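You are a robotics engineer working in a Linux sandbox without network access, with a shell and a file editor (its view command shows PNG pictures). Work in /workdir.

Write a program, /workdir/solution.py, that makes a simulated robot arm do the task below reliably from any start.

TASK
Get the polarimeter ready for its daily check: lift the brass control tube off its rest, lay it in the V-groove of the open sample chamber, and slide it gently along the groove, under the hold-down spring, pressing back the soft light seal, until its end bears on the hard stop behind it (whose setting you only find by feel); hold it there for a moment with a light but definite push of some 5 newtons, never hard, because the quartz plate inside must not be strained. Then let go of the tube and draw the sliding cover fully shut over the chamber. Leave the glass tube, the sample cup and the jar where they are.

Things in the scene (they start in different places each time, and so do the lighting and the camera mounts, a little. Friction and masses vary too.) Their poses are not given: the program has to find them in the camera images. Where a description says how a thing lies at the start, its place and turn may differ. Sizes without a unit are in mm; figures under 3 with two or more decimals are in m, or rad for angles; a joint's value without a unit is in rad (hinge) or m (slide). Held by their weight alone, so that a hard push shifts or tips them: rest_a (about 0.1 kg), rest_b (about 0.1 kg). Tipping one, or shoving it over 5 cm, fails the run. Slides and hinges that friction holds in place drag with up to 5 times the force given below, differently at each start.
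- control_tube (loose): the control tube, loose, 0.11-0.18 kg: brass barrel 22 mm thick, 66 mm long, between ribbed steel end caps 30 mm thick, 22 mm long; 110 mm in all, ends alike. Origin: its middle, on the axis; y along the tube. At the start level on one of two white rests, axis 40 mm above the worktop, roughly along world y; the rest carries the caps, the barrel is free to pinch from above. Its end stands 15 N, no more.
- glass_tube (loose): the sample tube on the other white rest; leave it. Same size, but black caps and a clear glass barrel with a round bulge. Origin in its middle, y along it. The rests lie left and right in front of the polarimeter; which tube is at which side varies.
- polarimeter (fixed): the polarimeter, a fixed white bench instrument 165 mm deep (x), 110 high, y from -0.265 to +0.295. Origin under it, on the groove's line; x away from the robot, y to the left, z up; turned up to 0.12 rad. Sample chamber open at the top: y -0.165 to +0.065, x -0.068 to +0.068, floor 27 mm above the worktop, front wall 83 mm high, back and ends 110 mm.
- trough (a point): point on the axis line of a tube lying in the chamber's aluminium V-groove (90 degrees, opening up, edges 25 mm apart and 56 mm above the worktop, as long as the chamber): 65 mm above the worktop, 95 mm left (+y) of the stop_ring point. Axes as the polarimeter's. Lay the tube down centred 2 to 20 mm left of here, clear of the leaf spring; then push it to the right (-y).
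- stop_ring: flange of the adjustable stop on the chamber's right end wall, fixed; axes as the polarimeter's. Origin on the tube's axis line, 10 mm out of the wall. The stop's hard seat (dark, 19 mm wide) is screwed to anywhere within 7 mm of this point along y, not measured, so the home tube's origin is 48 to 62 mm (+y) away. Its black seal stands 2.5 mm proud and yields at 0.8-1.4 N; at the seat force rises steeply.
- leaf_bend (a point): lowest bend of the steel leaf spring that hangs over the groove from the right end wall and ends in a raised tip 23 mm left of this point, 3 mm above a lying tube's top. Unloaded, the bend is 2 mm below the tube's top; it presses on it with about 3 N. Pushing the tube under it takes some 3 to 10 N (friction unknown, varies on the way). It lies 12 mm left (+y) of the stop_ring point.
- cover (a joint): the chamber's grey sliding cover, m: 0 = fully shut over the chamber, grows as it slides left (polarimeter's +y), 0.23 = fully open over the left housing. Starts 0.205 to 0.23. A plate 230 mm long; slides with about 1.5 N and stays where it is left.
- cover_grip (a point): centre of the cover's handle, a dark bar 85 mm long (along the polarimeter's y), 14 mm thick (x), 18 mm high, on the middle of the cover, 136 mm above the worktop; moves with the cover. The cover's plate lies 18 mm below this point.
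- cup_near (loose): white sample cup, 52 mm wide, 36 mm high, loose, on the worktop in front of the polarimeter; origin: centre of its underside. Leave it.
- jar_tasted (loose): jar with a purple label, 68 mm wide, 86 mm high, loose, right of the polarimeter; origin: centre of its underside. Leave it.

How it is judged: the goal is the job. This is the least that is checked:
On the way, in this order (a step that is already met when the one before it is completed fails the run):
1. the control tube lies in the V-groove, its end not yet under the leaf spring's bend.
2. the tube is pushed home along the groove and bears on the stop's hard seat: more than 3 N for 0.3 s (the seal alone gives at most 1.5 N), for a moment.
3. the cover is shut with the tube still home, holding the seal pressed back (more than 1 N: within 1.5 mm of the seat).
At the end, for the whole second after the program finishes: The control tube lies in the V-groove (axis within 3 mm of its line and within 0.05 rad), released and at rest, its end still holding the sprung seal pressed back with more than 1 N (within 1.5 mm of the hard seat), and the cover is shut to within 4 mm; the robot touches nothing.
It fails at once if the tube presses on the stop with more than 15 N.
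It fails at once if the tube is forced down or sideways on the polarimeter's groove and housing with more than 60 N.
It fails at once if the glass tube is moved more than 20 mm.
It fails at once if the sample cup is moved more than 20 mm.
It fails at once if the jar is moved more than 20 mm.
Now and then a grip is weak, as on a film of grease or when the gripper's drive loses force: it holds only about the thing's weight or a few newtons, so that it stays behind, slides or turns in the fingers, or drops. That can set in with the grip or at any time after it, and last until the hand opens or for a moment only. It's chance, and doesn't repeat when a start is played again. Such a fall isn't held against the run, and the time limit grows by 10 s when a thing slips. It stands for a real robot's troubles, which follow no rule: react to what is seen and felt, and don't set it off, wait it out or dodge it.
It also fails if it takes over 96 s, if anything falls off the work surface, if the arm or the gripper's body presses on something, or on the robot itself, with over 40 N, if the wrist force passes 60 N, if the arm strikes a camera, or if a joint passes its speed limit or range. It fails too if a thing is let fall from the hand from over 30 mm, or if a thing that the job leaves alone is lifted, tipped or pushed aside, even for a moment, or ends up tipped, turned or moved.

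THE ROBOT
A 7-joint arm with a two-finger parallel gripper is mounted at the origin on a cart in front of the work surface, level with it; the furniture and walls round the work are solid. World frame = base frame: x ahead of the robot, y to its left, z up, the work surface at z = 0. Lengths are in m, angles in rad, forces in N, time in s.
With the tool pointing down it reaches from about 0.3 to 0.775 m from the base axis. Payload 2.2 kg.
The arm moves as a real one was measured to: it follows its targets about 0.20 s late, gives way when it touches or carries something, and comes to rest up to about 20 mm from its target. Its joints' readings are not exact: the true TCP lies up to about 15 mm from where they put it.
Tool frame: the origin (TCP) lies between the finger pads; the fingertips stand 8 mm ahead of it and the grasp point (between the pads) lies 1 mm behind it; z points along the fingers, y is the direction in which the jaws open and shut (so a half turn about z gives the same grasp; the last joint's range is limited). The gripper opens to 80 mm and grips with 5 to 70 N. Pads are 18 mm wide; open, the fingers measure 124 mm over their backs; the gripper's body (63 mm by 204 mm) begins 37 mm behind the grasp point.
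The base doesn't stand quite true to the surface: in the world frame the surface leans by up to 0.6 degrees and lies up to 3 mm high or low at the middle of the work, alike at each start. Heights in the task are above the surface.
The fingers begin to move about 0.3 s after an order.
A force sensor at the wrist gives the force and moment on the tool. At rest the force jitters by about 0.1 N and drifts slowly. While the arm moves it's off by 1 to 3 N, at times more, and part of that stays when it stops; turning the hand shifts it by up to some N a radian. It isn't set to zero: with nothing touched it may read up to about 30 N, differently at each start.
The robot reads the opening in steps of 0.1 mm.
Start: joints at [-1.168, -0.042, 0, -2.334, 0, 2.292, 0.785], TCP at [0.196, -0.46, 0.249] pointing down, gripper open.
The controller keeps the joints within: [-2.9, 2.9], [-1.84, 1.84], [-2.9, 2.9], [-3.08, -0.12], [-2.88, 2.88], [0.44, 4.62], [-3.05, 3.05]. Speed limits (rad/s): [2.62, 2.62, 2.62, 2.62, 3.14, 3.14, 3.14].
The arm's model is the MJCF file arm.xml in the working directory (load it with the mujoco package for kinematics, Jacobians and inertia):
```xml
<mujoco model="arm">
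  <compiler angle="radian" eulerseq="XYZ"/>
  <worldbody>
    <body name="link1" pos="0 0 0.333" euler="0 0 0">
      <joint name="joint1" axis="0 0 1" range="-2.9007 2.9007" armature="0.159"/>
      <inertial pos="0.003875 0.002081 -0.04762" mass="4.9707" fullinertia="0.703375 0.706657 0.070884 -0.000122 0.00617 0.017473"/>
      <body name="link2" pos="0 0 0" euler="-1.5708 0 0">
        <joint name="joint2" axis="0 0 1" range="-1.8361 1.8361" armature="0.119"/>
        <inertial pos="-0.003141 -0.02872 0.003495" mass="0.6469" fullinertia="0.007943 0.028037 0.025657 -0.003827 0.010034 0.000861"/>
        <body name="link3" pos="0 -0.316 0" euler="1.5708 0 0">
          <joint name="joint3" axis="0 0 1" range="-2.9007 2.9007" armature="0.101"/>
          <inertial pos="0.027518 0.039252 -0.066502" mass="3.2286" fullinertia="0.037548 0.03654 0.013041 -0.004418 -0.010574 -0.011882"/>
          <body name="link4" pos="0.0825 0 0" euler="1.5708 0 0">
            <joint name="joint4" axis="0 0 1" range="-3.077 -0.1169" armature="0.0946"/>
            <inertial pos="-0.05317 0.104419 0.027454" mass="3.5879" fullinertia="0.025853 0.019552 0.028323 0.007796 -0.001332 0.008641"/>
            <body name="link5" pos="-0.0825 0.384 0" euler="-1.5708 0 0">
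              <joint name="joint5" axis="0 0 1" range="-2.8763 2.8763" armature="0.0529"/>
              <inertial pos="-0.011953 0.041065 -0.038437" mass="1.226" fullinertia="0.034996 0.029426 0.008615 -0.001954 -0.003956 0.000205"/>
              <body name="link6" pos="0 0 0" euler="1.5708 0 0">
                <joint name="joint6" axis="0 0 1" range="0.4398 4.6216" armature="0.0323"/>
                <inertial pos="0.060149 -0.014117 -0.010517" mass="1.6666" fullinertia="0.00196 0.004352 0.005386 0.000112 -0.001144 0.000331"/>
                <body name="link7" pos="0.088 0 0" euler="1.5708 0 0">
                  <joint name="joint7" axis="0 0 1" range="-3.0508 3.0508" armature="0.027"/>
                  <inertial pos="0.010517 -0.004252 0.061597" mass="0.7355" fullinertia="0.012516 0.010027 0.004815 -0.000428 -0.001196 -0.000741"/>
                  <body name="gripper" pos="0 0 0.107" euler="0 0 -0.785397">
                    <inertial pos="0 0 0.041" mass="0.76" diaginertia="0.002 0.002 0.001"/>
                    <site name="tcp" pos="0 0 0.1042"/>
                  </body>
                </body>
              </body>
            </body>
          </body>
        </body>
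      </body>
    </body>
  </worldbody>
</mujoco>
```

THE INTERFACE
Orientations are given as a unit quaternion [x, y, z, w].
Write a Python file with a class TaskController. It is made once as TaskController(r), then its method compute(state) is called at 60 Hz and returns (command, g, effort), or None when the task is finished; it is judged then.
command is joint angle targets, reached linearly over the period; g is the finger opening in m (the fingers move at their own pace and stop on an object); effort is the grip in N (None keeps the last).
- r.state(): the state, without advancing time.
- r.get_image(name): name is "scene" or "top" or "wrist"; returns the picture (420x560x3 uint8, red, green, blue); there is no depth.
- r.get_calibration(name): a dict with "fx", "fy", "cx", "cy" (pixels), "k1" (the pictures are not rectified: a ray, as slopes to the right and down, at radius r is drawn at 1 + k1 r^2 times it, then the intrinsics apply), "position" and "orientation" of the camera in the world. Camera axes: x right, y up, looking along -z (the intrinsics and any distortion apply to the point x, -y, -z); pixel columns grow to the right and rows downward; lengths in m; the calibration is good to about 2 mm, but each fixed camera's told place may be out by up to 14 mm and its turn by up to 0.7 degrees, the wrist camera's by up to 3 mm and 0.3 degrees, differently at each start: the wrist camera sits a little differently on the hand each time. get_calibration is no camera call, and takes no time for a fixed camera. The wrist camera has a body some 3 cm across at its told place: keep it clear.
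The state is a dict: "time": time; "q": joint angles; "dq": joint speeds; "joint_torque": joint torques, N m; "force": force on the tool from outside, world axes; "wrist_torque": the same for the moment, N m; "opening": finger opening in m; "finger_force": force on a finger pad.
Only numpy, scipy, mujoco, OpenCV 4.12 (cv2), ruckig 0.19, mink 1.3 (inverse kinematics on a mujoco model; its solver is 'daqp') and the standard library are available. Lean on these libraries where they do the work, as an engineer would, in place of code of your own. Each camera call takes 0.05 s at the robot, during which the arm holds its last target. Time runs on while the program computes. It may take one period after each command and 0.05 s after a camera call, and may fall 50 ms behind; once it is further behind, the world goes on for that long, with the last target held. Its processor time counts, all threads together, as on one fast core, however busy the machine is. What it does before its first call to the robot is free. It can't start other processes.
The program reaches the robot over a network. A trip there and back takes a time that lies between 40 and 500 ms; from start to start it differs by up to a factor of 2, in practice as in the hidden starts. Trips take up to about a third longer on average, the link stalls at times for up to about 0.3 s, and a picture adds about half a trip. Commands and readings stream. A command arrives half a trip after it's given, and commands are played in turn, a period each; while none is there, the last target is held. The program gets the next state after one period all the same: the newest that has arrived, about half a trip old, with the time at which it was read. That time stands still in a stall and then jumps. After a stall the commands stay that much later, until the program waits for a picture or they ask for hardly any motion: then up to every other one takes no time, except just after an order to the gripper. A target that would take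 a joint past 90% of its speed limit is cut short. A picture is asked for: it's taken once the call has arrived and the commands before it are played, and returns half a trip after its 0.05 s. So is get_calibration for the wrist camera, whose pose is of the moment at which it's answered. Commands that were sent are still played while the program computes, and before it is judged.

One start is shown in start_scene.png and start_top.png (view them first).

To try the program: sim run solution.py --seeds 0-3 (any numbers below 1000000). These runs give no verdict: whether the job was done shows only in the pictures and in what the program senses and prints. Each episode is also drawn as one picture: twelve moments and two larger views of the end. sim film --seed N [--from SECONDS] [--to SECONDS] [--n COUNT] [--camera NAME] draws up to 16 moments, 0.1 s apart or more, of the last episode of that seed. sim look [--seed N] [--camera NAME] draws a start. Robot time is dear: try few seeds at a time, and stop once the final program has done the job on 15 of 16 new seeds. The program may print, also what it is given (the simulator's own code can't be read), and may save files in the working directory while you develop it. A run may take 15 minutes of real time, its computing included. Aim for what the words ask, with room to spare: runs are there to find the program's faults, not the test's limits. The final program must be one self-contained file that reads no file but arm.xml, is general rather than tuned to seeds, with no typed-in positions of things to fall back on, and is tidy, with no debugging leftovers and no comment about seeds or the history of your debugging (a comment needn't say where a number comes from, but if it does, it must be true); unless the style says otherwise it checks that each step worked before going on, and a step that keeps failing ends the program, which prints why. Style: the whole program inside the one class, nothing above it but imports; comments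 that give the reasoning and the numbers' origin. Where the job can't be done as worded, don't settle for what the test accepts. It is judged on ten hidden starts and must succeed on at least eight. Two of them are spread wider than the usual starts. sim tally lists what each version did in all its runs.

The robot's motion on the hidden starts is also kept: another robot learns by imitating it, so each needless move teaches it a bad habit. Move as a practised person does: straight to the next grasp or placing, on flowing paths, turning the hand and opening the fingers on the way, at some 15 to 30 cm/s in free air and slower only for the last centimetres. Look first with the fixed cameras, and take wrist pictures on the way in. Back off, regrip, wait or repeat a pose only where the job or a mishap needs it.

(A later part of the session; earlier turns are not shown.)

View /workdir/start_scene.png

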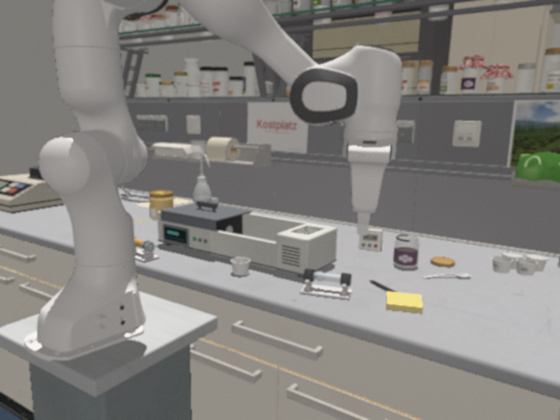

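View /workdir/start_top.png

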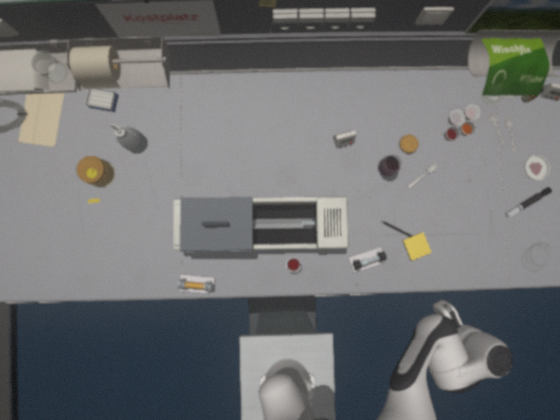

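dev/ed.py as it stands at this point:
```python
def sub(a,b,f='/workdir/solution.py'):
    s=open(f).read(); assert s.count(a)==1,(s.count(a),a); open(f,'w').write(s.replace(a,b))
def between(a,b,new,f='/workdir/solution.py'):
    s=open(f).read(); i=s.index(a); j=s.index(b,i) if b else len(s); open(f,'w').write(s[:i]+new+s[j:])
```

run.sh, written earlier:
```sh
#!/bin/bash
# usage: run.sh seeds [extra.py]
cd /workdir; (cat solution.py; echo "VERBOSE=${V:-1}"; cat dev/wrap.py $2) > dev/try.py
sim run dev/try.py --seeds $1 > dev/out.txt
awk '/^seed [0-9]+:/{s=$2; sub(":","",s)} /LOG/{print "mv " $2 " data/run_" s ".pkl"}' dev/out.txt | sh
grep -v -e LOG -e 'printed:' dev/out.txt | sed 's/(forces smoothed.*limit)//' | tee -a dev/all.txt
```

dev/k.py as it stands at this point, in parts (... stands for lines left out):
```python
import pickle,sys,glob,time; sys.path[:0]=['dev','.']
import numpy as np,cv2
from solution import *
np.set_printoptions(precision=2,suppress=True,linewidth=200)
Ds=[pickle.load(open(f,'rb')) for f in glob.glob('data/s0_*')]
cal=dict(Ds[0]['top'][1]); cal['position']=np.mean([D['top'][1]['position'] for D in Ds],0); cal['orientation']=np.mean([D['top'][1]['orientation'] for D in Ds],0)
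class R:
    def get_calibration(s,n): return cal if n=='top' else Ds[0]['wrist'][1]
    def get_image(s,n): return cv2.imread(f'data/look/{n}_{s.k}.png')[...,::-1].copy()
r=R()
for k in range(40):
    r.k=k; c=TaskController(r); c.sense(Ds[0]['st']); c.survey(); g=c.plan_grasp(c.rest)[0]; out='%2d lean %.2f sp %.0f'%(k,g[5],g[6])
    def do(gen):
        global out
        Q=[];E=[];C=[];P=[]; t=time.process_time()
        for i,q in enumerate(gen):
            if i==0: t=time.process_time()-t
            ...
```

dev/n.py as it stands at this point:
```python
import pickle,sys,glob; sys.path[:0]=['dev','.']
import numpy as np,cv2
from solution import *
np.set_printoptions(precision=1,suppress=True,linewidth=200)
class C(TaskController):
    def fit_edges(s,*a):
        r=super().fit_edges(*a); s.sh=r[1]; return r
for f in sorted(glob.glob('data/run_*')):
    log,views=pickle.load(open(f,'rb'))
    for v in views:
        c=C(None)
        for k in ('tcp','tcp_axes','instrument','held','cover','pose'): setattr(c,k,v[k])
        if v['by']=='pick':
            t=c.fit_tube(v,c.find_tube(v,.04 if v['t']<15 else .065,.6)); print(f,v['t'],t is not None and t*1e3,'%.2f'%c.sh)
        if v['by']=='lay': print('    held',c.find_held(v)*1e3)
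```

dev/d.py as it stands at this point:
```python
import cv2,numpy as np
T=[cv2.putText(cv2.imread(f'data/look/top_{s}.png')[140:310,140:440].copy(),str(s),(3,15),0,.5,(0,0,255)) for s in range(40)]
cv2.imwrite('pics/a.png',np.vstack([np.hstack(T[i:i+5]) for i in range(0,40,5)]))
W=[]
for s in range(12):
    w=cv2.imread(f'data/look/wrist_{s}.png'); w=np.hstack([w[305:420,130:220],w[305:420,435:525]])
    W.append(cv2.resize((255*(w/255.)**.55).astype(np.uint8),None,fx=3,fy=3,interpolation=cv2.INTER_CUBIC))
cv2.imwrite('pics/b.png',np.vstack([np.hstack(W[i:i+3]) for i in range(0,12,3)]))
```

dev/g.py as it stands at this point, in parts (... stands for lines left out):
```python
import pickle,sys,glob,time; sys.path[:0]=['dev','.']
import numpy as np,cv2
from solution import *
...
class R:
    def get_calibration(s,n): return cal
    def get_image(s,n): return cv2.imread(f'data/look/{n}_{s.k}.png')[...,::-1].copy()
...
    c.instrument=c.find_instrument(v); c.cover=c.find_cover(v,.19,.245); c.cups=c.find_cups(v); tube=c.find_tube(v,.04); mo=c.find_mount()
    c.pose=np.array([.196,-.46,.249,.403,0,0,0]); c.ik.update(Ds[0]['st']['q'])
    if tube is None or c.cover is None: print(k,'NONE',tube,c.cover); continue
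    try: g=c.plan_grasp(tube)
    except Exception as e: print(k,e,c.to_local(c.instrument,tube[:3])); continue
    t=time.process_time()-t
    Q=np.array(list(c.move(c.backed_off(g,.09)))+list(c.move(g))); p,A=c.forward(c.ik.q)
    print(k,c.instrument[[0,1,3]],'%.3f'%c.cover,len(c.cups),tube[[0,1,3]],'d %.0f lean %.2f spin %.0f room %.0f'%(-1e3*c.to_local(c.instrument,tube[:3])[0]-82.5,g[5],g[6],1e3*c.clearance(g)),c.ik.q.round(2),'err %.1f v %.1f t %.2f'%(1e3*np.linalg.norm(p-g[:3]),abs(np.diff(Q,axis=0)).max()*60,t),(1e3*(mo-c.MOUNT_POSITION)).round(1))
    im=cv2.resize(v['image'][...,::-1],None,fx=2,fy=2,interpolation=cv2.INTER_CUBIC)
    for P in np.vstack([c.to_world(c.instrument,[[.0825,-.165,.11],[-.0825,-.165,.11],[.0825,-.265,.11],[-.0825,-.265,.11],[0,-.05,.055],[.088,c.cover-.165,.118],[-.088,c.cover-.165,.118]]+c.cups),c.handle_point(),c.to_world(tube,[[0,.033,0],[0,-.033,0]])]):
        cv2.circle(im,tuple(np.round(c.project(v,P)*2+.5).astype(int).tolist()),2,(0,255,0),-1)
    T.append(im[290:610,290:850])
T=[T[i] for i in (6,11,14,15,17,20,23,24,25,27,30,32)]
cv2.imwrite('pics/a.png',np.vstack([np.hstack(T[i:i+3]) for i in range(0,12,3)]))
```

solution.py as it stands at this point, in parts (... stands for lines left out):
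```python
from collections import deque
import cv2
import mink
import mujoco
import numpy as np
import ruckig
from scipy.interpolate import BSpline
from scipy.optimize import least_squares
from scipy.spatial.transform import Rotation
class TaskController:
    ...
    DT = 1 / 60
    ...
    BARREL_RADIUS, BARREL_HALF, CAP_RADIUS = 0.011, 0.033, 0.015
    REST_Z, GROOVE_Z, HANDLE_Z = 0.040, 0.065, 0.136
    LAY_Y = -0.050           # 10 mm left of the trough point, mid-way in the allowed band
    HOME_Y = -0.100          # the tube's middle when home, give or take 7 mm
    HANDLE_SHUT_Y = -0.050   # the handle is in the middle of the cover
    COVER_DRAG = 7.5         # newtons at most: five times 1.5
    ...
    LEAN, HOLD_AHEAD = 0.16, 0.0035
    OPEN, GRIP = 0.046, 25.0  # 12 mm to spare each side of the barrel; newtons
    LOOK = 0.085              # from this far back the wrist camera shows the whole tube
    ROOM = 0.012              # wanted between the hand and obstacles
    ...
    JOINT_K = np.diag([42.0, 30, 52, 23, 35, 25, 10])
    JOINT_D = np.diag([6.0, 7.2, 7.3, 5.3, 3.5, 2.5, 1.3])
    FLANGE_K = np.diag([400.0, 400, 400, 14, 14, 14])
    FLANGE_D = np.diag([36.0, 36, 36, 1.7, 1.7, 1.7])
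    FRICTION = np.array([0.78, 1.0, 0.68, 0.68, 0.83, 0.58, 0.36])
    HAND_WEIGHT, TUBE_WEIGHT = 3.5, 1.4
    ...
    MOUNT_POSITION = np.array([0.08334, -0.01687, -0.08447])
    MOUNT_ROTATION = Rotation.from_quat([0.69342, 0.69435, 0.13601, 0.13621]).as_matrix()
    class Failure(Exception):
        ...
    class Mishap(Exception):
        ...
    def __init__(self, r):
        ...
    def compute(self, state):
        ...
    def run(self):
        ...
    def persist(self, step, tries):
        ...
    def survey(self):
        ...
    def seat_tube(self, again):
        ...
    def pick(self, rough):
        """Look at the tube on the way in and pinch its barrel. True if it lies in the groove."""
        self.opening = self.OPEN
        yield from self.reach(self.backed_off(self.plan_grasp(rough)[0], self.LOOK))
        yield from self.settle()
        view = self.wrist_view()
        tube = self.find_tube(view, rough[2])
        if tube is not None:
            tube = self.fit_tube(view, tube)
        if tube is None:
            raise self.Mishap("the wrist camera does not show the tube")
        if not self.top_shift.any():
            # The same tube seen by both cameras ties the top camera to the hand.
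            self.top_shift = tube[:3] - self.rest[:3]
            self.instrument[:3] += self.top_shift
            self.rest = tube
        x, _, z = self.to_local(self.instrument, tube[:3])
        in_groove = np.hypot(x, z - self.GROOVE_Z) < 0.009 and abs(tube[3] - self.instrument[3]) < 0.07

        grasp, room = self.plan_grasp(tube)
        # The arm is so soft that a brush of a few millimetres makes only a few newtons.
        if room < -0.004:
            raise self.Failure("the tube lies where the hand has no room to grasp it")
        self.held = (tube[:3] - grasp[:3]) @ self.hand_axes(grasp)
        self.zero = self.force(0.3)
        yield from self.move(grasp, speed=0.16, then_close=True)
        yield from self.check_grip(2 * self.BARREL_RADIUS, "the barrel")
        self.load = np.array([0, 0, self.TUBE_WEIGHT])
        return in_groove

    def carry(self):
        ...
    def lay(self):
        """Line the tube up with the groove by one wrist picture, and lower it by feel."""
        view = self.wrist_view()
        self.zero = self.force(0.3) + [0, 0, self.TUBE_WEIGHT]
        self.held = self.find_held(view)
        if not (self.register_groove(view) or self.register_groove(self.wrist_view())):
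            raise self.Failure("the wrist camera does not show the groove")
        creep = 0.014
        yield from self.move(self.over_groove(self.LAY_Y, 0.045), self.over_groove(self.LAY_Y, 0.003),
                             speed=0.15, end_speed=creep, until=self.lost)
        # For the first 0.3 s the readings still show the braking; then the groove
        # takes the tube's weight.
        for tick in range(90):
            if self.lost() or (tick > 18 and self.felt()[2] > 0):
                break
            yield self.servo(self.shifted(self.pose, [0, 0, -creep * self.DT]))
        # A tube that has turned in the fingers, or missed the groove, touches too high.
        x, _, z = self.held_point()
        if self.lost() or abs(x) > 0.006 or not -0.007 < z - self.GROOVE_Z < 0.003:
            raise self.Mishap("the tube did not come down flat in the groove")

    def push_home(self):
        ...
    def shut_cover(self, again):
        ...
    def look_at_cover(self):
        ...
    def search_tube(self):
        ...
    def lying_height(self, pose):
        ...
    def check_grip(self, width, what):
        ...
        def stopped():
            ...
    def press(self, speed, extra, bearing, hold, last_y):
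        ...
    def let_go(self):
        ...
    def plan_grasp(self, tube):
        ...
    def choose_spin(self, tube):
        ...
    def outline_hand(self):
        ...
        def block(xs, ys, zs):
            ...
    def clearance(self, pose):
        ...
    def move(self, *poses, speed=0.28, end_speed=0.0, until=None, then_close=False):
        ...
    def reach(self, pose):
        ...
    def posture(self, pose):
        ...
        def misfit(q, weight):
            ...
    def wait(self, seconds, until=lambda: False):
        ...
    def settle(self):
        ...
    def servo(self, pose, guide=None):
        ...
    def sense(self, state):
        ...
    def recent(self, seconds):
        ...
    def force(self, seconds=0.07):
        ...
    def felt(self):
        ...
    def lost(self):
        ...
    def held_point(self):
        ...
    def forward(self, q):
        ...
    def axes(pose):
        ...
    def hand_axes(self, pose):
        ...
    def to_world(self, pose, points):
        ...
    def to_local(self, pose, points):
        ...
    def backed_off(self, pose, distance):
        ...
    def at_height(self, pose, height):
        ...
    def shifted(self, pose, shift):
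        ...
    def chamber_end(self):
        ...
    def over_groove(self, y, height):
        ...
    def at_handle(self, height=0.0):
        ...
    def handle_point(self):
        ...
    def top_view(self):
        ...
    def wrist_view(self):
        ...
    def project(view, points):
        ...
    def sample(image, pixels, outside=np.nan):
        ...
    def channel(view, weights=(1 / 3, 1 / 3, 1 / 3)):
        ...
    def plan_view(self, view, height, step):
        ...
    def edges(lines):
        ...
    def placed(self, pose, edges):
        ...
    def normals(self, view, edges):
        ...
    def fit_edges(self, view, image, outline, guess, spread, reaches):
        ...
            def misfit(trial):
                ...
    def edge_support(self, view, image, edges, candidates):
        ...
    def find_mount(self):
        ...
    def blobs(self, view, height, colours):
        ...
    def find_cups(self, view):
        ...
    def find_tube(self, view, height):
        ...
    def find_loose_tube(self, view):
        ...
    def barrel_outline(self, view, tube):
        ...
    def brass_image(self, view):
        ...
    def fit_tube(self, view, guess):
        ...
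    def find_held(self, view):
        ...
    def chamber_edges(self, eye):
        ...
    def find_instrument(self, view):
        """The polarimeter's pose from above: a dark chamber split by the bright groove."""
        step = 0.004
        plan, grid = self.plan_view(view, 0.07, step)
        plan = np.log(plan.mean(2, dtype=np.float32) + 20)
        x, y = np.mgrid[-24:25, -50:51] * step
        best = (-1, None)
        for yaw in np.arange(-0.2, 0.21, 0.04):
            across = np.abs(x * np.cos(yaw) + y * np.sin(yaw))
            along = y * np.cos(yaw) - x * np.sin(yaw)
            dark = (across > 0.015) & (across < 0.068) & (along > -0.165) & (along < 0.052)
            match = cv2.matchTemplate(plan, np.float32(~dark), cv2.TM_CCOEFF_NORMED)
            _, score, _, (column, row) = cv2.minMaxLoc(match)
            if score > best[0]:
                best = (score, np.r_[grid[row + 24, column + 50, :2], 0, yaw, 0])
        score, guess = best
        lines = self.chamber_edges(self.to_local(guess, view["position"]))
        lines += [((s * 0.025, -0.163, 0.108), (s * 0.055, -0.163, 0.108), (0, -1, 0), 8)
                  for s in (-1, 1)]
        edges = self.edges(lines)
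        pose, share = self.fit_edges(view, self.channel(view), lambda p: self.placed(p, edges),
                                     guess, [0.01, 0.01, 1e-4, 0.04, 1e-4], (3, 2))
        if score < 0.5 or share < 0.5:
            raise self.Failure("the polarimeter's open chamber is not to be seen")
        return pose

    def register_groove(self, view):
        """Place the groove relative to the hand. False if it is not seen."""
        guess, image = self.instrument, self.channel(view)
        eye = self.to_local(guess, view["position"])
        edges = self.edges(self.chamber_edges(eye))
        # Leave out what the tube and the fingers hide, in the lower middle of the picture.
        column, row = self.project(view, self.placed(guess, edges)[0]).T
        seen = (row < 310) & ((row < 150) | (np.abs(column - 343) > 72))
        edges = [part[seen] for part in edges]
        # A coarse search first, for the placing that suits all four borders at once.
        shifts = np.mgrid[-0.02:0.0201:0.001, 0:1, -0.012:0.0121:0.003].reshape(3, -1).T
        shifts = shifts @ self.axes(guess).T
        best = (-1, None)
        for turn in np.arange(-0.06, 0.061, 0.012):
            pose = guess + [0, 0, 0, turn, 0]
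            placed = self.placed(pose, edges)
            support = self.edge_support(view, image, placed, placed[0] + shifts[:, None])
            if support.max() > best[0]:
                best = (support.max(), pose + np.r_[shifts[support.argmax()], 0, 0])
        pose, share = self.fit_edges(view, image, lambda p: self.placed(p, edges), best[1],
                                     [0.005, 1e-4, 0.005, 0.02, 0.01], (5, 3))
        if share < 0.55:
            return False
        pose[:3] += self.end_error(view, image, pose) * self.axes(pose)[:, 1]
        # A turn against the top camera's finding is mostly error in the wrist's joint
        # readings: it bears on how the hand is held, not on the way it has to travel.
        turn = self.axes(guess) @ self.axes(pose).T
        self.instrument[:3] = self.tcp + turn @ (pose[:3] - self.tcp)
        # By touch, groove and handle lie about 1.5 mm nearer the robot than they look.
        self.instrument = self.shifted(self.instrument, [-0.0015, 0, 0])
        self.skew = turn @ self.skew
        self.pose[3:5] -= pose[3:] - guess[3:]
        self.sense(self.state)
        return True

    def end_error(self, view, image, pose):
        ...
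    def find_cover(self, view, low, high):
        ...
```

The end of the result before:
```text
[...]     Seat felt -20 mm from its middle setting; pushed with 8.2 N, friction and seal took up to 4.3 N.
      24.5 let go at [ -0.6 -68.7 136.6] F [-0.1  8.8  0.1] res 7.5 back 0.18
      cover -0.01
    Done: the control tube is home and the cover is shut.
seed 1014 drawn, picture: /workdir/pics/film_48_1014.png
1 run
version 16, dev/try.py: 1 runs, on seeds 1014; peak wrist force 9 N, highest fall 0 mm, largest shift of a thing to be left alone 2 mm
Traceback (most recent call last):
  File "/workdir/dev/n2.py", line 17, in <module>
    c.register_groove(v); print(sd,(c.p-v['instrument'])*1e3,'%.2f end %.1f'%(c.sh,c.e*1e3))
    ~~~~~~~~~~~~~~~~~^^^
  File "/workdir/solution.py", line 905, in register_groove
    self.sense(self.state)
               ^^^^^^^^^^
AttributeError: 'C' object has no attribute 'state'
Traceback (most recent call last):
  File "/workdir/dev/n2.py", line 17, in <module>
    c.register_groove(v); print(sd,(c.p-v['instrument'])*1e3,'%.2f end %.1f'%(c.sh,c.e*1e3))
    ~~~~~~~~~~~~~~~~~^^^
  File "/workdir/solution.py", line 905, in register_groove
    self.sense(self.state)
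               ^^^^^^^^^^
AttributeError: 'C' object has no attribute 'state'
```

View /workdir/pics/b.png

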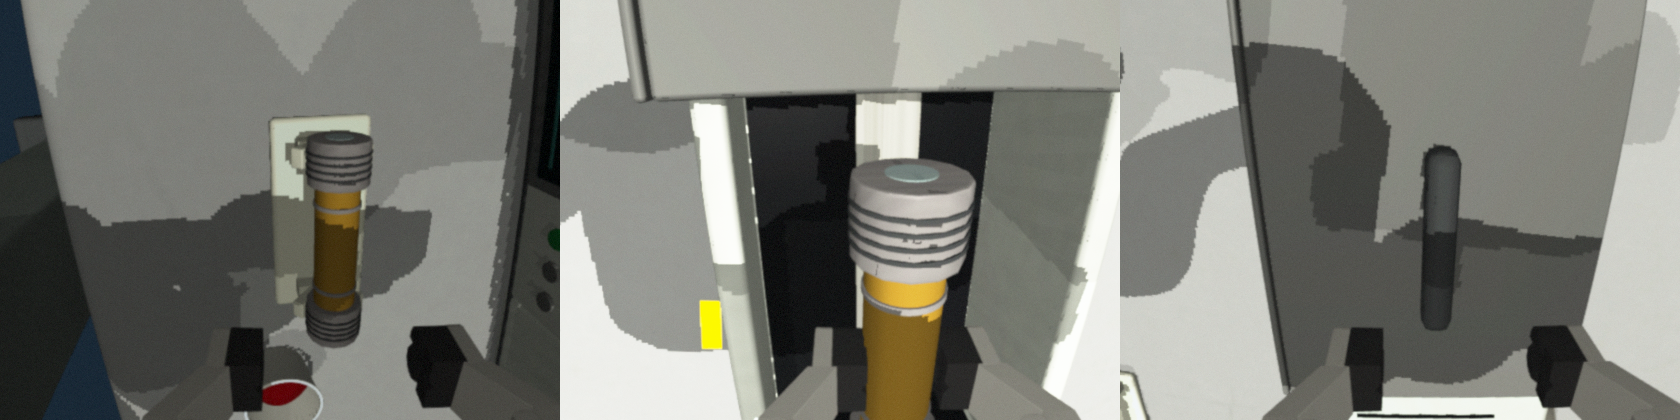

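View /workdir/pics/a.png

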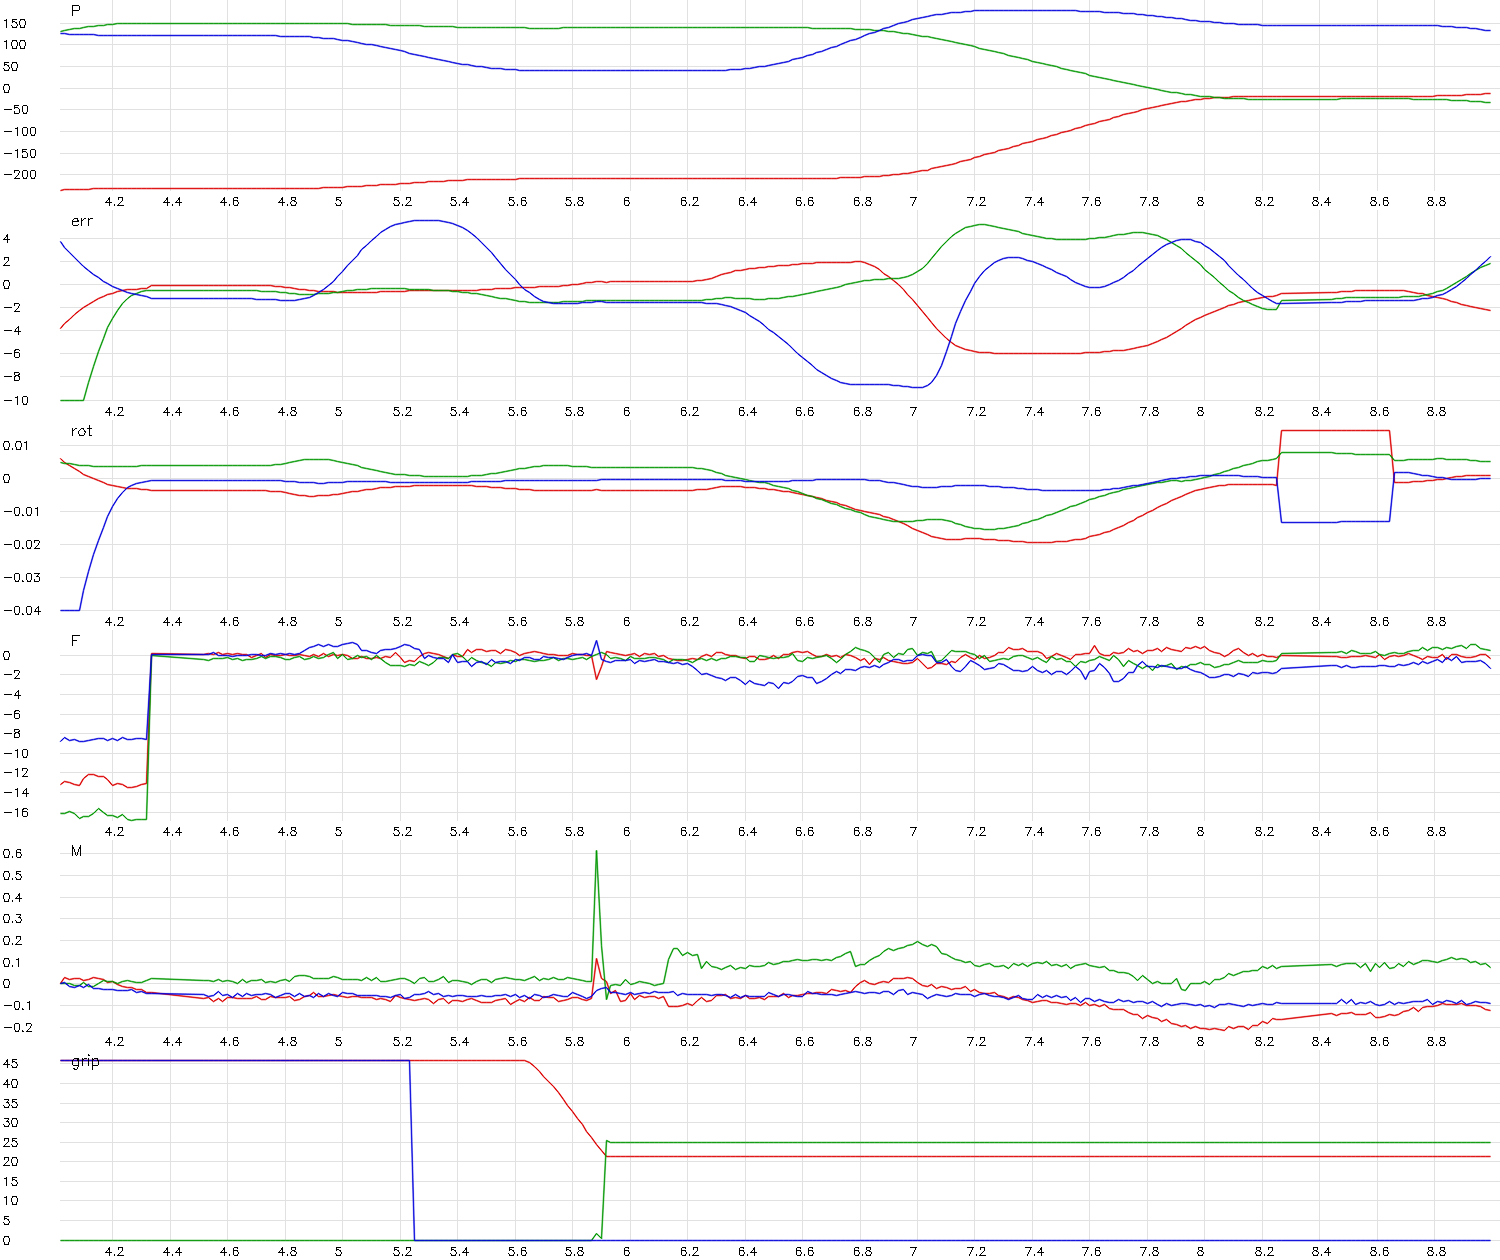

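```bash
cd /workdir; cat > dev/u.py <<'E'
exec(open('dev/k.py').read().split('for k in range')[0])
V=[('r'+f[9:-4],pickle.load(open(f,'rb'))[1][0]) for f in sorted(glob.glob('data/run_*'))]
for k in range(40): r.k=k; V.append((k,TaskController(r).top_view()))
for n,v in V:
    c=TaskController(r); I=c.instrument=c.find_instrument(v); cov=c.find_cover(v,.185,.25)
    x,y=np.meshgrid(np.r_[-.05:-.025:.005,.025:.05:.005],np.arange(-.2,-.13,.001),indexing='ij')
    p=c.sample(c.channel(v),c.project(v,c.to_world(I,np.dstack([x,y,x*0+.108])))).mean(0)
    print('%s: %.0f c%.0f'%(n,1e3*(y[0,3+np.argmax(p[:-6]-p[6:])]+.163),cov*1e3),end=' | ')
    if n=='r1014':
        P=p[::3].round(); x,y=np.mgrid[.12:-.12:-.0005,.32:-.3:-.0005]; im=c.sample(v['image'],c.project(v,c.to_world(I,np.dstack([x,y,x*0+.11]))),0)
        for e in (-.163,cov-.165): im[::4,int((.32-e)/.0005)]=(255,0,0)
        cv2.imwrite('pics/a.png',im[...,::-1])
print(P)
E
python dev/u.py
python - <<'E'
import pickle,glob,numpy as np
for f in sorted(glob.glob('/workdir/data/run_*')):
    log,_=pickle.load(open(f,'rb')); k=next(i for i,l in enumerate(log) if l['st']['opening']<.0236)
    M=np.array([l['st']['wrist_torque'][1] for l in log[k-8:k+4]]); M-=M[:3].mean(); j=np.argmax(abs(M)>.08)
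    print(f[18:-4],'lean %.2f spin %.0f'%tuple(log[k]['pose'][5:]),'%.2f at %.1f'%(M[j],1e3*log[k-8+j]['st']['opening']) if j else '-')
E
```

View /workdir/pics/a.png

```text
r1: 0 c229 | r10: 1 c219 | r1014: -17 c213 | r11: 0 c214 | r12: 0 c206 | r13: 0 c226 | r15: 0 c227 | r16: 0 c209 | r17: 0 c227 | r18: 0 c225 | r19: 0 c225 | r2: 0 c212 | r20: -1 c231 | r3: -1 c230 | r32: 0 c226 | r33: 0 c232 | r4: 0 c214 | r5: 1 c221 | r6: 0 c225 | r7: -1 c206 | r8: 0 c206 | r9: -1 c228 | 0: 0 c221 | 1: 0 c233 | 2: 0 c208 | 3: 0 c227 | 4: 0 c218 | 5: 0 c218 | 6: -1 c221 | 7: -1 c210 | 8: 0 c203 | 9: 0 c226 | 10: 1 c215 | 11: 0 c215 | 12: 0 c202 | 13: 0 c228 | 14: 0 c226 | 15: 0 c230 | 16: 0 c205 | 17: 1 c233 | 18: 0 c224 | 19: 0 c222 | 20: -1 c225 | 21: 0 c211 | 22: 0 c217 | 23: 0 c224 | 24: 0 c207 | 25: 0 c215 | 26: 0 c228 | 27: 0 c220 | 28: 0 c209 | 29: 1 c222 | 30: 1 c217 | 31: 0 c218 | 32: 0 c224 | 33: 0 c229 | 34: 0 c213 | 35: 0 c226 | 36: 1 c218 | 37: 0 c220 | 38: -1 c211 | 39: 0 c222 | [168. 176. 177. 177. 173. 159. 126.  79.  37.  21.  26.  29.  30.  32.  34.  35.  34.  35.  34.  34.  35.  35.  35.  35.]
1 lean 0.16 spin 0 0.13 at 21.5
10 lean 0.16 spin 0 -0.21 at 22.0
1014 lean 0.16 spin 3 0.61 at 24.5
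11 lean 0.16 spin 3 -
12 lean 0.31 spin 0 -
13 lean 0.16 spin 0 -0.35 at 22.9
15 lean 0.66 spin 3 0.12 at 21.5
16 lean 0.16 spin 0 -0.90 at 26.2
17 lean 0.16 spin 3 0.24 at 26.2
18 lean 0.39 spin 3 0.39 at 22.9
19 lean 0.16 spin 3 0.32 at 27.8
2 lean 0.56 spin 0 -0.73 at 27.1
20 lean 0.16 spin 3 -0.09 at 21.5
3 lean 0.16 spin 0 -0.56 at 23.6
32 lean 0.64 spin 3 0.35 at 22.9
33 lean 0.56 spin 0 -0.73 at 27.8
4 lean 0.41 spin 0 -0.52 at 22.9
5 lean 0.16 spin 3 0.33 at 27.8
6 lean 0.16 spin 3 0.13 at 24.5
7 lean 0.16 spin 0 -0.13 at 27.1
8 lean 0.54 spin 3 0.10 at 24.5
9 lean 0.16 spin 3 0.79 at 26.2
```

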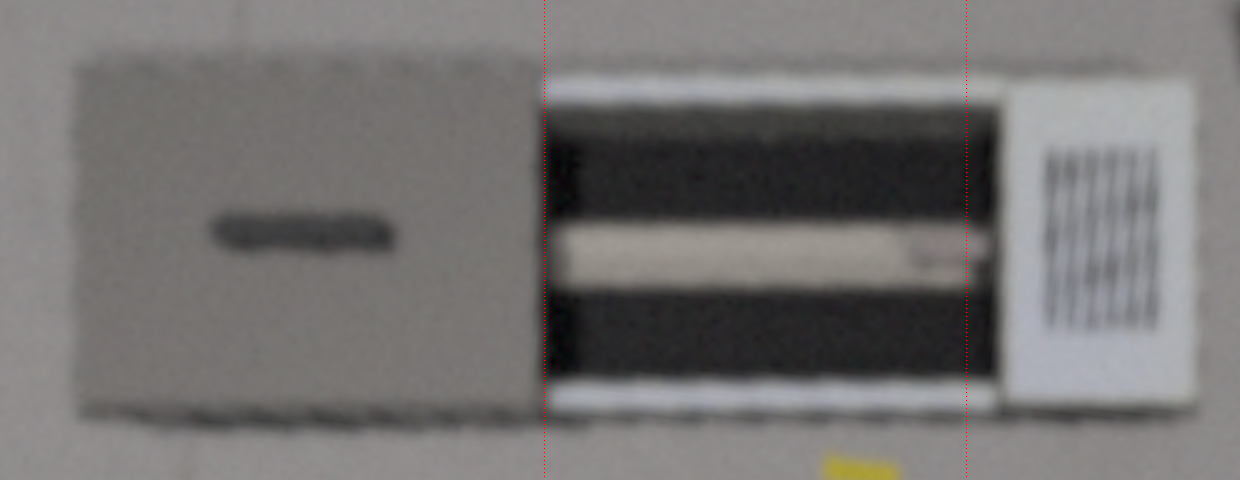

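```bash
cd /workdir; cat > dev/p12.py <<'E'
from ed import *
between('        lines = self.chamber_edges(self.to_local','        pose, share = self.fit_edges(view, self.channel(view), lambda p','''        # The cover's opening varies, so the match is vague lengthwise: seek the right end wall.
        image = self.channel(view)
        end = [((s * 0.025, -0.163, 0.108), (s * 0.055, -0.163, 0.108), (0, -1, 0), 8) for s in (-1, 1)]
        placed = self.placed(guess, self.edges(end))
        shifts = np.outer(np.arange(-0.03, 0.0301, 0.001), self.axes(guess)[:, 1])
        support = self.edge_support(view, image / 5, placed, placed[0] + shifts[:, None])
        guess[:3] += shifts[support.argmax()]
        edges = self.edges(end + self.chamber_edges(self.to_local(guess, view["position"])))
''')
sub('self.fit_edges(view, self.channel(view), lambda p','self.fit_edges(view, image, lambda p')
sub('''        self.zero = self.force(0.3)
''','''        # Centred by sight alone, the same finger always touches first, by 1.5 mm or so.
        grasp[:3] -= 0.0015 * self.hand_axes(grasp)[:, 1]
        self.zero = self.force(0.3)
''')
E
python dev/p12.py; python dev/u.py; for s in 1014 19 33; do V=0 dev/run.sh $s; done; sim tally | tail -1
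python - <<'E'
import pickle,glob,numpy as np
for s in (1014,19,33):
    log,_=pickle.load(open(f'/workdir/data/run_{s}.pkl','rb')); k=next(i for i,l in enumerate(log) if l['st']['opening']<.0236)
    M=np.array([l['st']['wrist_torque'][1] for l in log[k-8:k+4]]); M-=M[:3].mean(); j=np.argmax(abs(M)>.08)
    print(s,'%.2f at %.1f'%(M[j],1e3*log[k-8+j]['st']['opening']) if j else '-')
E
```

```text
r1: 0 c229 | r10: 1 c219 | r1014: 0 c230 | r11: 0 c214 | r12: 0 c206 | r13: 0 c226 | r15: 0 c227 | r16: 0 c209 | r17: 0 c227 | r18: 0 c225 | r19: 0 c225 | r2: 0 c212 | r20: -1 c231 | r3: -1 c230 | r32: 0 c226 | r33: 0 c232 | r4: 0 c214 | r5: 1 c221 | r6: 0 c225 | r7: -1 c206 | r8: 0 c206 | r9: -1 c228 | 0: 0 c221 | 1: 0 c233 | 2: 0 c208 | 3: 0 c227 | 4: 0 c218 | 5: 0 c218 | 6: 0 c221 | 7: -1 c210 | 8: 0 c203 | 9: 0 c226 | 10: 1 c215 | 11: 0 c215 | 12: 0 c202 | 13: 0 c228 | 14: 0 c226 | 15: 0 c230 | 16: 0 c205 | 17: 1 c233 | 18: 0 c224 | 19: 0 c222 | 20: -1 c225 | 21: 0 c211 | 22: 0 c217 | 23: 0 c224 | 24: 0 c207 | 25: 0 c215 | 26: 0 c228 | 27: 0 c220 | 28: 0 c209 | 29: 1 c222 | 30: 1 c217 | 31: 0 c218 | 32: 0 c224 | 33: 0 c229 | 34: 0 c213 | 35: 0 c226 | 36: 1 c218 | 37: 0 c220 | 38: -1 c211 | 39: 0 c222 | [143. 143. 151. 144. 140. 157. 172. 177. 177. 176. 170. 151. 112.  64.  28.  22.  28.  29.  30.  33.  34.  34.  35.  35.]
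seed 1014: ran (25.27 s, 0.08 s of it while the program computed)
  peaks : {'wrist_N': 9.5, 'joint_speed': 0.25}
      cover 0.23
      down [  0.2 -51.4  64.4] held [1.5 0.  3.5] felt [0.1 0.2 0.2]
      15.8 let go at [  -0.2 -103.3   64.1] F [-0.   8.1  0.8] res 4.3 back 0.32
    Seat felt -3 mm from its middle setting; pushed with 8.1 N, friction and seal took up to 4.3 N.
      22.0 let go at [ -0.6 -51.4 136.5] F [ 0.6  8.9 -0.4] res 7.5 back 0.20
      cover -0.001
    Done: the control tube is home and the cover is shut.
seed 1014 drawn, picture: /workdir/pics/film_49_1014.png
1 run
seed 19: ran (26.3 s, 0.08 s of it while the program computed)
  peaks : {'wrist_N': 9.02, 'joint_speed': 0.25}
      cover 0.225
      down [ -0.5 -51.2  63.1] held [1.  0.  3.5] felt [-0.3  0.6  0.2]
      16.7 let go at [  -1.2 -101.9   62.9] F [-0.1  8.7  0.5] res 4.8 back 0.34
    Seat felt -2 mm from its middle setting; pushed with 8.7 N, friction and seal took up to 4.8 N.
      22.9 let go at [ -1.3 -50.  135.9] F [-0.4  8.8  0.1] res 7.5 back 0.14
      cover -0.002
    Done: the control tube is home and the cover is shut.
seed 19 drawn, picture: /workdir/pics/film_50_19.png
1 run
seed 33: ran (22.59 s, 0.11 s of it while the program computed)
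  peaks : {'wrist_N': 9.58, 'joint_speed': 0.59}
      cover 0.232
      down [  0.3 -50.4  64.2] held [-0.5 -0.   3.5] felt [-0.3 -0.6  0.2]
      13.1 let go at [  0.6 -99.5  63.4] F [-0.3  8.   1.3] res 3.8 back 0.27
    Seat felt +0 mm from its middle setting; pushed with 8.0 N, friction and seal took up to 3.8 N.
      19.3 let go at [ -0.2 -49.5 135.9] F [-0.2  8.9 -0.3] res 7.5 back 0.14
      cover -0.003
    Done: the control tube is home and the cover is shut.
seed 33 drawn, picture: /workdir/pics/film_51_33.png
1 run
The program as it stands hasn't run.
1014 0.13 at 21.5
19 0.18 at 24.5
33 -0.72 at 23.6
```

```bash
cd /workdir; for s in $(seq 40 139); do f=$(sim look --seed $s --camera top | sed 's/picture: //'); mv $f data/look/top_$s.png; done
cat > dev/u2.py <<'E'
exec(open('dev/k.py').read().split('for k in range')[0])
A=[]
for k in range(40,140):
    r.k=k; c=TaskController(r); c.find_mount=lambda:c.MOUNT_POSITION; c.sense(Ds[0]['st']); v=c.top_view()
    fe=c.fit_edges; sh=[]; c.fit_edges=lambda *a:(lambda o:(sh.append(o[1]),o)[1])(fe(*a))
    try: c.survey()
    except Exception as e: print(k,e); continue
    I=c.instrument; cov=c.find_cover(v,.18,.255)
    x,y=np.meshgrid(np.r_[-.05:-.025:.005,.025:.05:.005],np.arange(-.2,-.13,.001),indexing='ij')
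    p=c.sample(c.channel(v),c.project(v,c.to_world(I,np.dstack([x,y,x*0+.108])))).mean(0)
    g,room=c.plan_grasp(c.rest); Q=list(c.reach(c.backed_off(g,.085)))+list(c.move(g,speed=.16)); e=np.linalg.norm(c.forward(c.ik.q)[1]-c.hand_axes(g))
    c.held=np.array([0,0,.003]); c.tcp=g[:3]; c.settle=lambda:iter(()); Q+=list(c.carry())
    A.append([k,1e3*(y[0,3+np.argmax(p[:-6]-p[6:])]+.163),cov*1e3,sh[0],I[0],c.rest[0],room*1e3,g[5],abs(np.diff(Q,axis=0)).max()*60,e])
A=np.array(A); print(len(A),A.min(0),A.max(0),A[np.argsort(A[:,6])[:5]],A[np.argsort(-A[:,8])[:3]],sep='\n')
E
OMP_NUM_THREADS=1 python dev/u2.py
```

```text
100
[ 40.    -1.   204.     0.73   0.5    0.31  10.24   0.16   0.63   0.  ]
[139.     1.   233.     1.     0.69   0.54  33.27   0.66   1.9    0.  ]
[[ 55.     0.   215.     0.76   0.58   0.44  10.24   0.66   1.4    0.  ]
 [ 48.     0.   210.     0.97   0.64   0.48  10.25   0.66   0.99   0.  ]
 [131.     0.   222.     0.74   0.57   0.44  11.43   0.64   1.35   0.  ]
 [110.     0.   213.     0.98   0.66   0.48  11.96   0.36   1.17   0.  ]
 [130.     1.   214.     0.98   0.67   0.5   11.97   0.48   1.39   0.  ]]
[[ 93.     0.   226.     0.76   0.56   0.4   13.39   0.56   1.9    0.  ]
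 [ 78.     1.   222.     0.83   0.62   0.46  13.29   0.44   1.88   0.  ]
 [ 50.     0.   204.     0.76   0.54   0.42  12.65   0.54   1.81   0.  ]]
```

```bash
cd /workdir; for r in 2000-2007 2008-2015; do sim run solution.py --seeds $r | sed 's/(forces smoothed.*limit)//' | grep -v -e printed: -e drawn; done; sim tally | tail -2
python - <<'E'
import cv2,glob,numpy as np
T=[cv2.resize(cv2.imread(glob.glob(f'/workdir/pics/film_*_{s}.png')[0])[675:],None,fx=.45,fy=.45,interpolation=cv2.INTER_AREA) for s in range(2000,2016)]
T+=[T[0]*0]*2
cv2.imwrite('/workdir/pics/b.png',np.vstack([np.hstack(T[i:i+3]) for i in range(0,18,3)]))
E
grep -n -i -e seed -e pickle -e 'open(' solution.py; grep -n '^[a-zA-Z#]' solution.py
```

View /workdir/pics/b.png

```text
seed 2000: ran (24.84 s, 0.06 s of it while the program computed)
  peaks : {'wrist_N': 8.68, 'joint_speed': 0.3}
    Seat felt +4 mm from its middle setting; pushed with 8.8 N, friction and seal took up to 4.8 N.
    Done: the control tube is home and the cover is shut.
seed 2001: ran (23.48 s, 0.12 s of it while the program computed)
  peaks : {'wrist_N': 9.43, 'joint_speed': 0.33}
    Seat felt -1 mm from its middle setting; pushed with 8.1 N, friction and seal took up to 3.9 N.
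    Done: the control tube is home and the cover is shut.
seed 2002: ran (27.91 s, 0.08 s of it while the program computed)
  peaks : {'wrist_N': 10.03, 'joint_speed': 0.28}
    Mishap at 7.9 s: the tube did not come down flat in the groove
    Seat felt -3 mm from its middle setting; pushed with 8.7 N, friction and seal took up to 4.8 N.
    Done: the control tube is home and the cover is shut.
seed 2003: ran (25.56 s, 0.05 s of it while the program computed)
  peaks : {'wrist_N': 8.53, 'joint_speed': 0.29}
    Seat felt +3 mm from its middle setting; pushed with 9.0 N, friction and seal took up to 5.2 N.
    Done: the control tube is home and the cover is shut.
seed 2004: ran (21.7 s, 0.05 s of it while the program computed)
  peaks : {'wrist_N': 9.12, 'joint_speed': 0.32}
    Seat felt +5 mm from its middle setting; pushed with 9.0 N, friction and seal took up to 5.1 N.
    Done: the control tube is home and the cover is shut.
seed 2005: ran (25.32 s, 0.05 s of it while the program computed)
  peaks : {'wrist_N': 9.09, 'joint_speed': 0.26}
    Seat felt +3 mm from its middle setting; pushed with 9.5 N, friction and seal took up to 5.6 N.
    Done: the control tube is home and the cover is shut.
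seed 2006: ran (25.23 s, 0.06 s of it while the program computed)
  peaks : {'wrist_N': 8.75, 'joint_speed': 0.26}
    Seat felt +2 mm from its middle setting; pushed with 9.4 N, friction and seal took up to 5.6 N.
    Done: the control tube is home and the cover is shut.
seed 2007: ran (26.84 s, 0.05 s of it while the program computed)
  peaks : {'wrist_N': 11.36, 'joint_speed': 0.33}
    Seat felt -2 mm from its middle setting; pushed with 8.7 N, friction and seal took up to 4.9 N.
    Done: the control tube is home and the cover is shut.
8 run
seed 2008: ran (22.79 s, 0.05 s of it while the program computed)
  peaks : {'wrist_N': 8.78, 'joint_speed': 0.46}
    Seat felt +9 mm from its middle setting; pushed with 8.8 N, friction and seal took up to 4.9 N.
    Done: the control tube is home and the cover is shut.
seed 2009: ran (22.13 s, 0.05 s of it while the program computed)
  peaks : {'wrist_N': 9.31, 'joint_speed': 0.26}
    Seat felt +7 mm from its middle setting; pushed with 8.8 N, friction and seal took up to 5.0 N.
    Done: the control tube is home and the cover is shut.
seed 2010: ran (25.75 s, 0.05 s of it while the program computed)
  peaks : {'wrist_N': 8.68, 'joint_speed': 0.27}
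    Seat felt +3 mm from its middle setting; pushed with 8.7 N, friction and seal took up to 4.8 N.
    Done: the control tube is home and the cover is shut.
seed 2011: ran (26.37 s, 0.05 s of it while the program computed)
  peaks : {'wrist_N': 11.43, 'joint_speed': 0.24}
    Seat felt -6 mm from its middle setting; pushed with 8.7 N, friction and seal took up to 4.9 N.
    Done: the control tube is home and the cover is shut.
seed 2012: ran (22.5 s, 0.05 s of it while the program computed)
  peaks : {'wrist_N': 9.34, 'joint_speed': 0.35}
    Seat felt +4 mm from its middle setting; pushed with 8.8 N, friction and seal took up to 4.9 N.
    Done: the control tube is home and the cover is shut.
seed 2013: ran (21.98 s)
  peaks : {'wrist_N': 9.07, 'joint_speed': 0.25}
    Seat felt +0 mm from its middle setting; pushed with 9.1 N, friction and seal took up to 5.3 N.
    Done: the control tube is home and the cover is shut.
seed 2014: ran (27.48 s)
  peaks : {'wrist_N': 12.16, 'joint_speed': 0.26}
    Seat felt -4 mm from its middle setting; pushed with 8.9 N, friction and seal took up to 5.1 N.
    Done: the control tube is home and the cover is shut.
seed 2015: ran (25.54 s)
  peaks : {'wrist_N': 9.13, 'joint_speed': 0.33}
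    Seat felt -5 mm from its middle setting; pushed with 8.5 N, friction and seal took up to 4.5 N.
    Done: the control tube is home and the cover is shut.
8 run
version 17, dev/try.py: 3 runs, on seeds 19,33,1014; peak wrist force 10 N, highest fall 0 mm, largest shift of a thing to be left alone 2 mm
version 18, solution.py as it stands: 16 runs, on seeds 2000-2015; peak wrist force 12 N, highest fall 0 mm, largest shift of a thing to be left alone 3 mm
1:from collections import deque
3:import cv2
4:import mink
5:import mujoco
6:import numpy as np
7:import ruckig
8:from scipy.interpolate import BSpline
9:from scipy.optimize import least_squares
10:from scipy.spatial.transform import Rotation
13:class TaskController:
```

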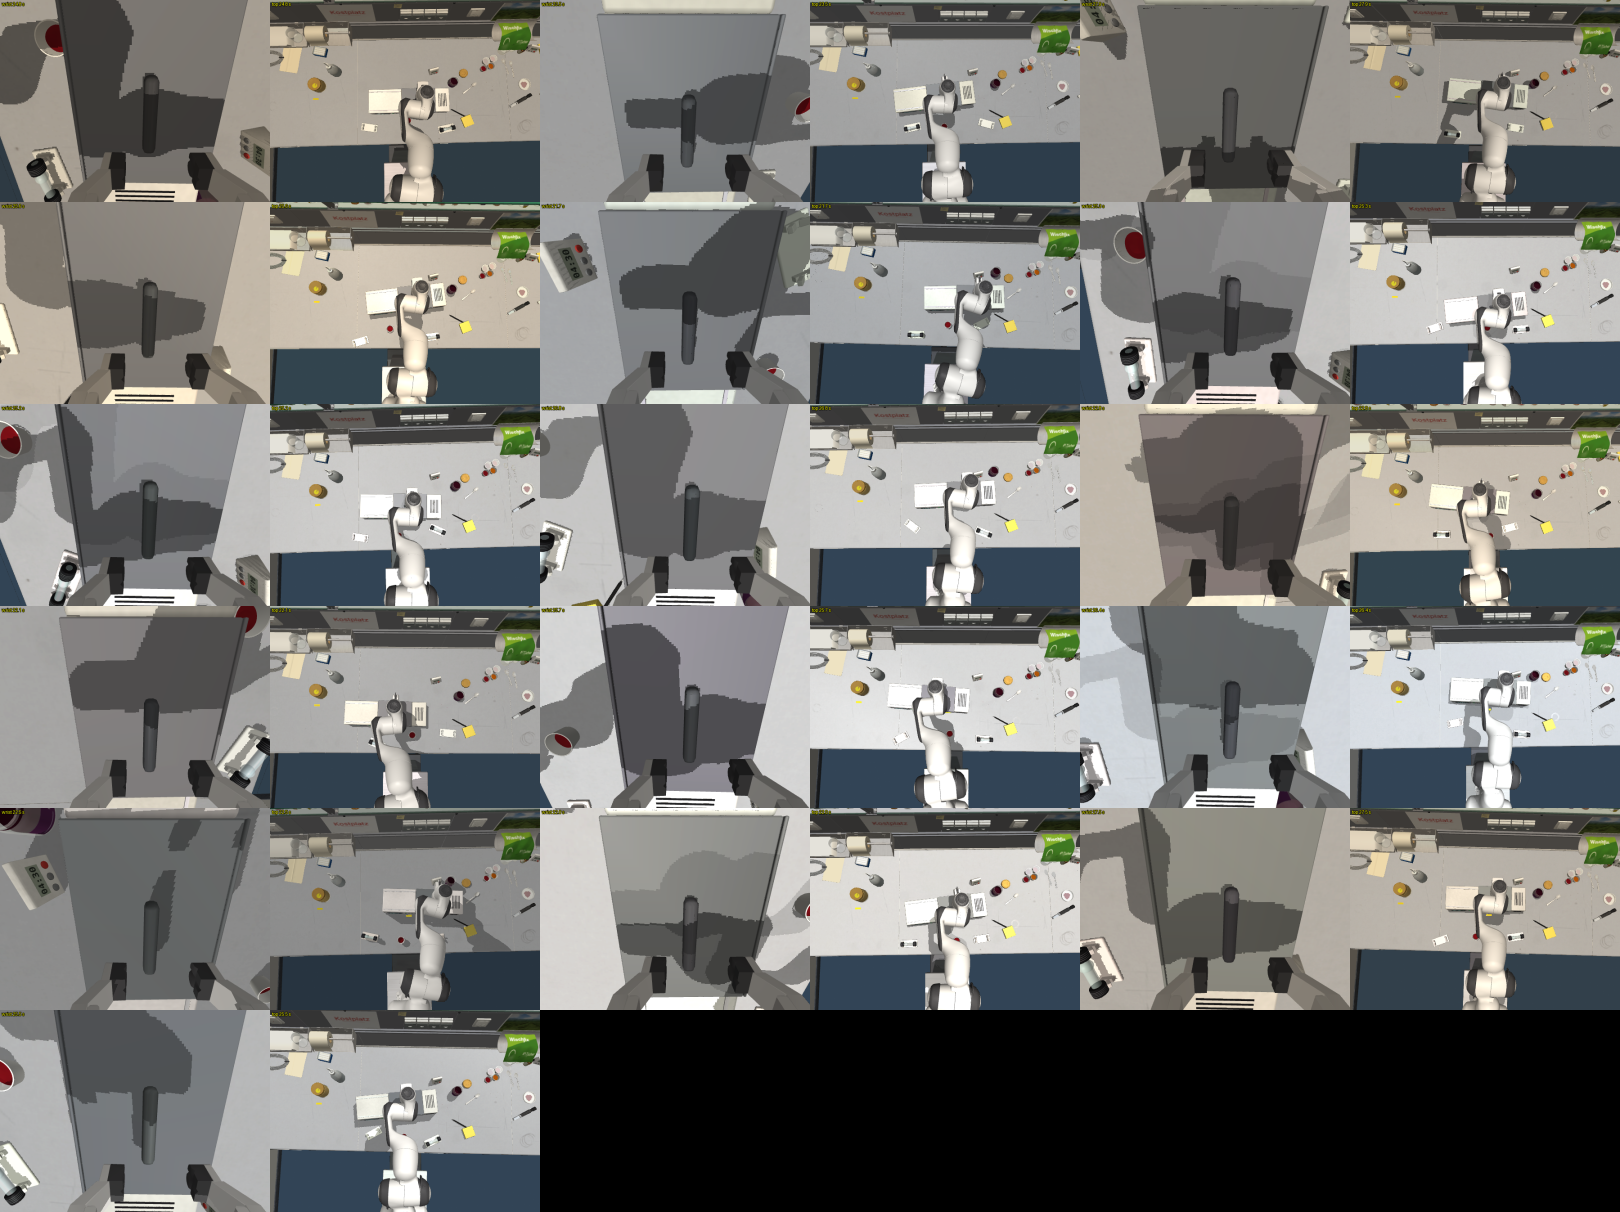

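```bash
cd /workdir; f=$(sim film --seed 2002 --from 3.5 --to 9.5 --n 16 --camera wrist); cp $(echo $f | grep -o '/workdir/[^ ]*png') pics/c.png
```

View /workdir/pics/c.png

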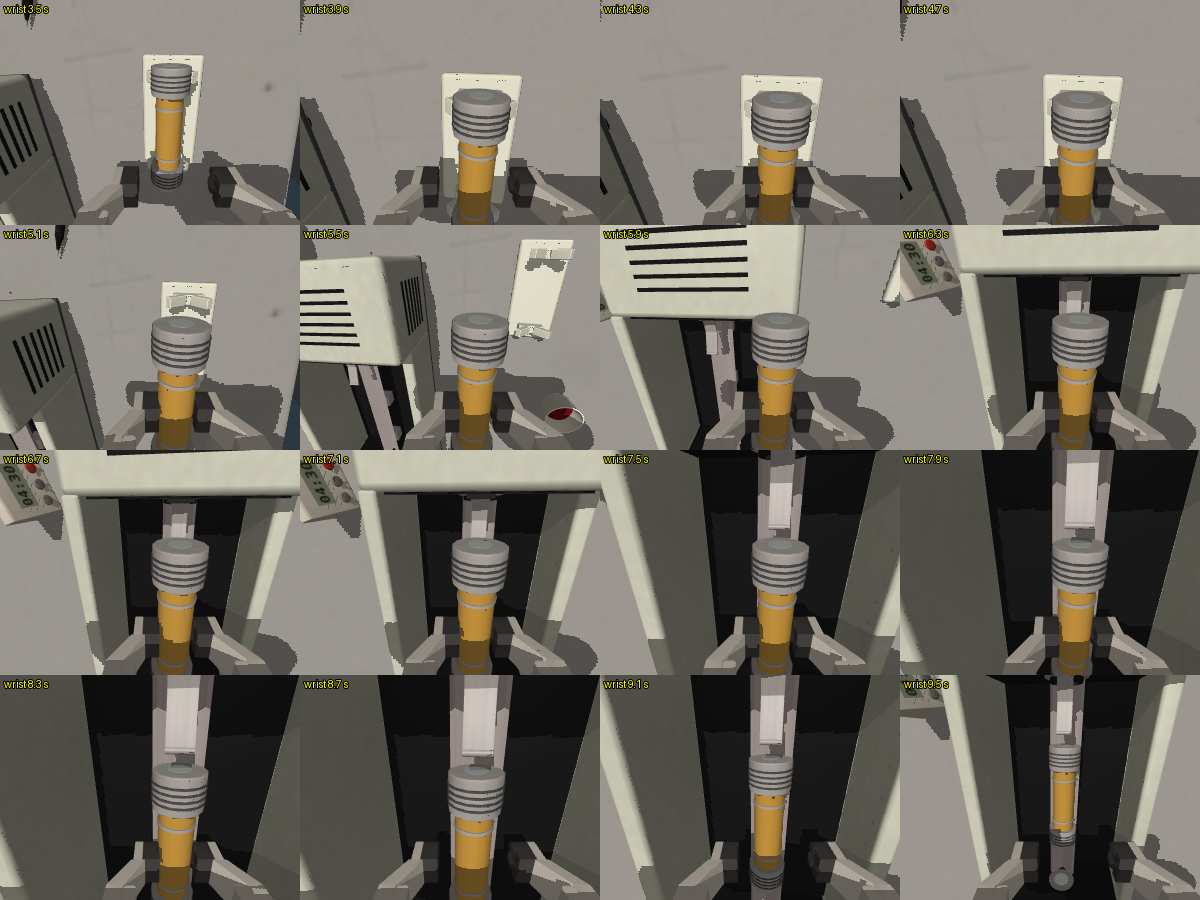

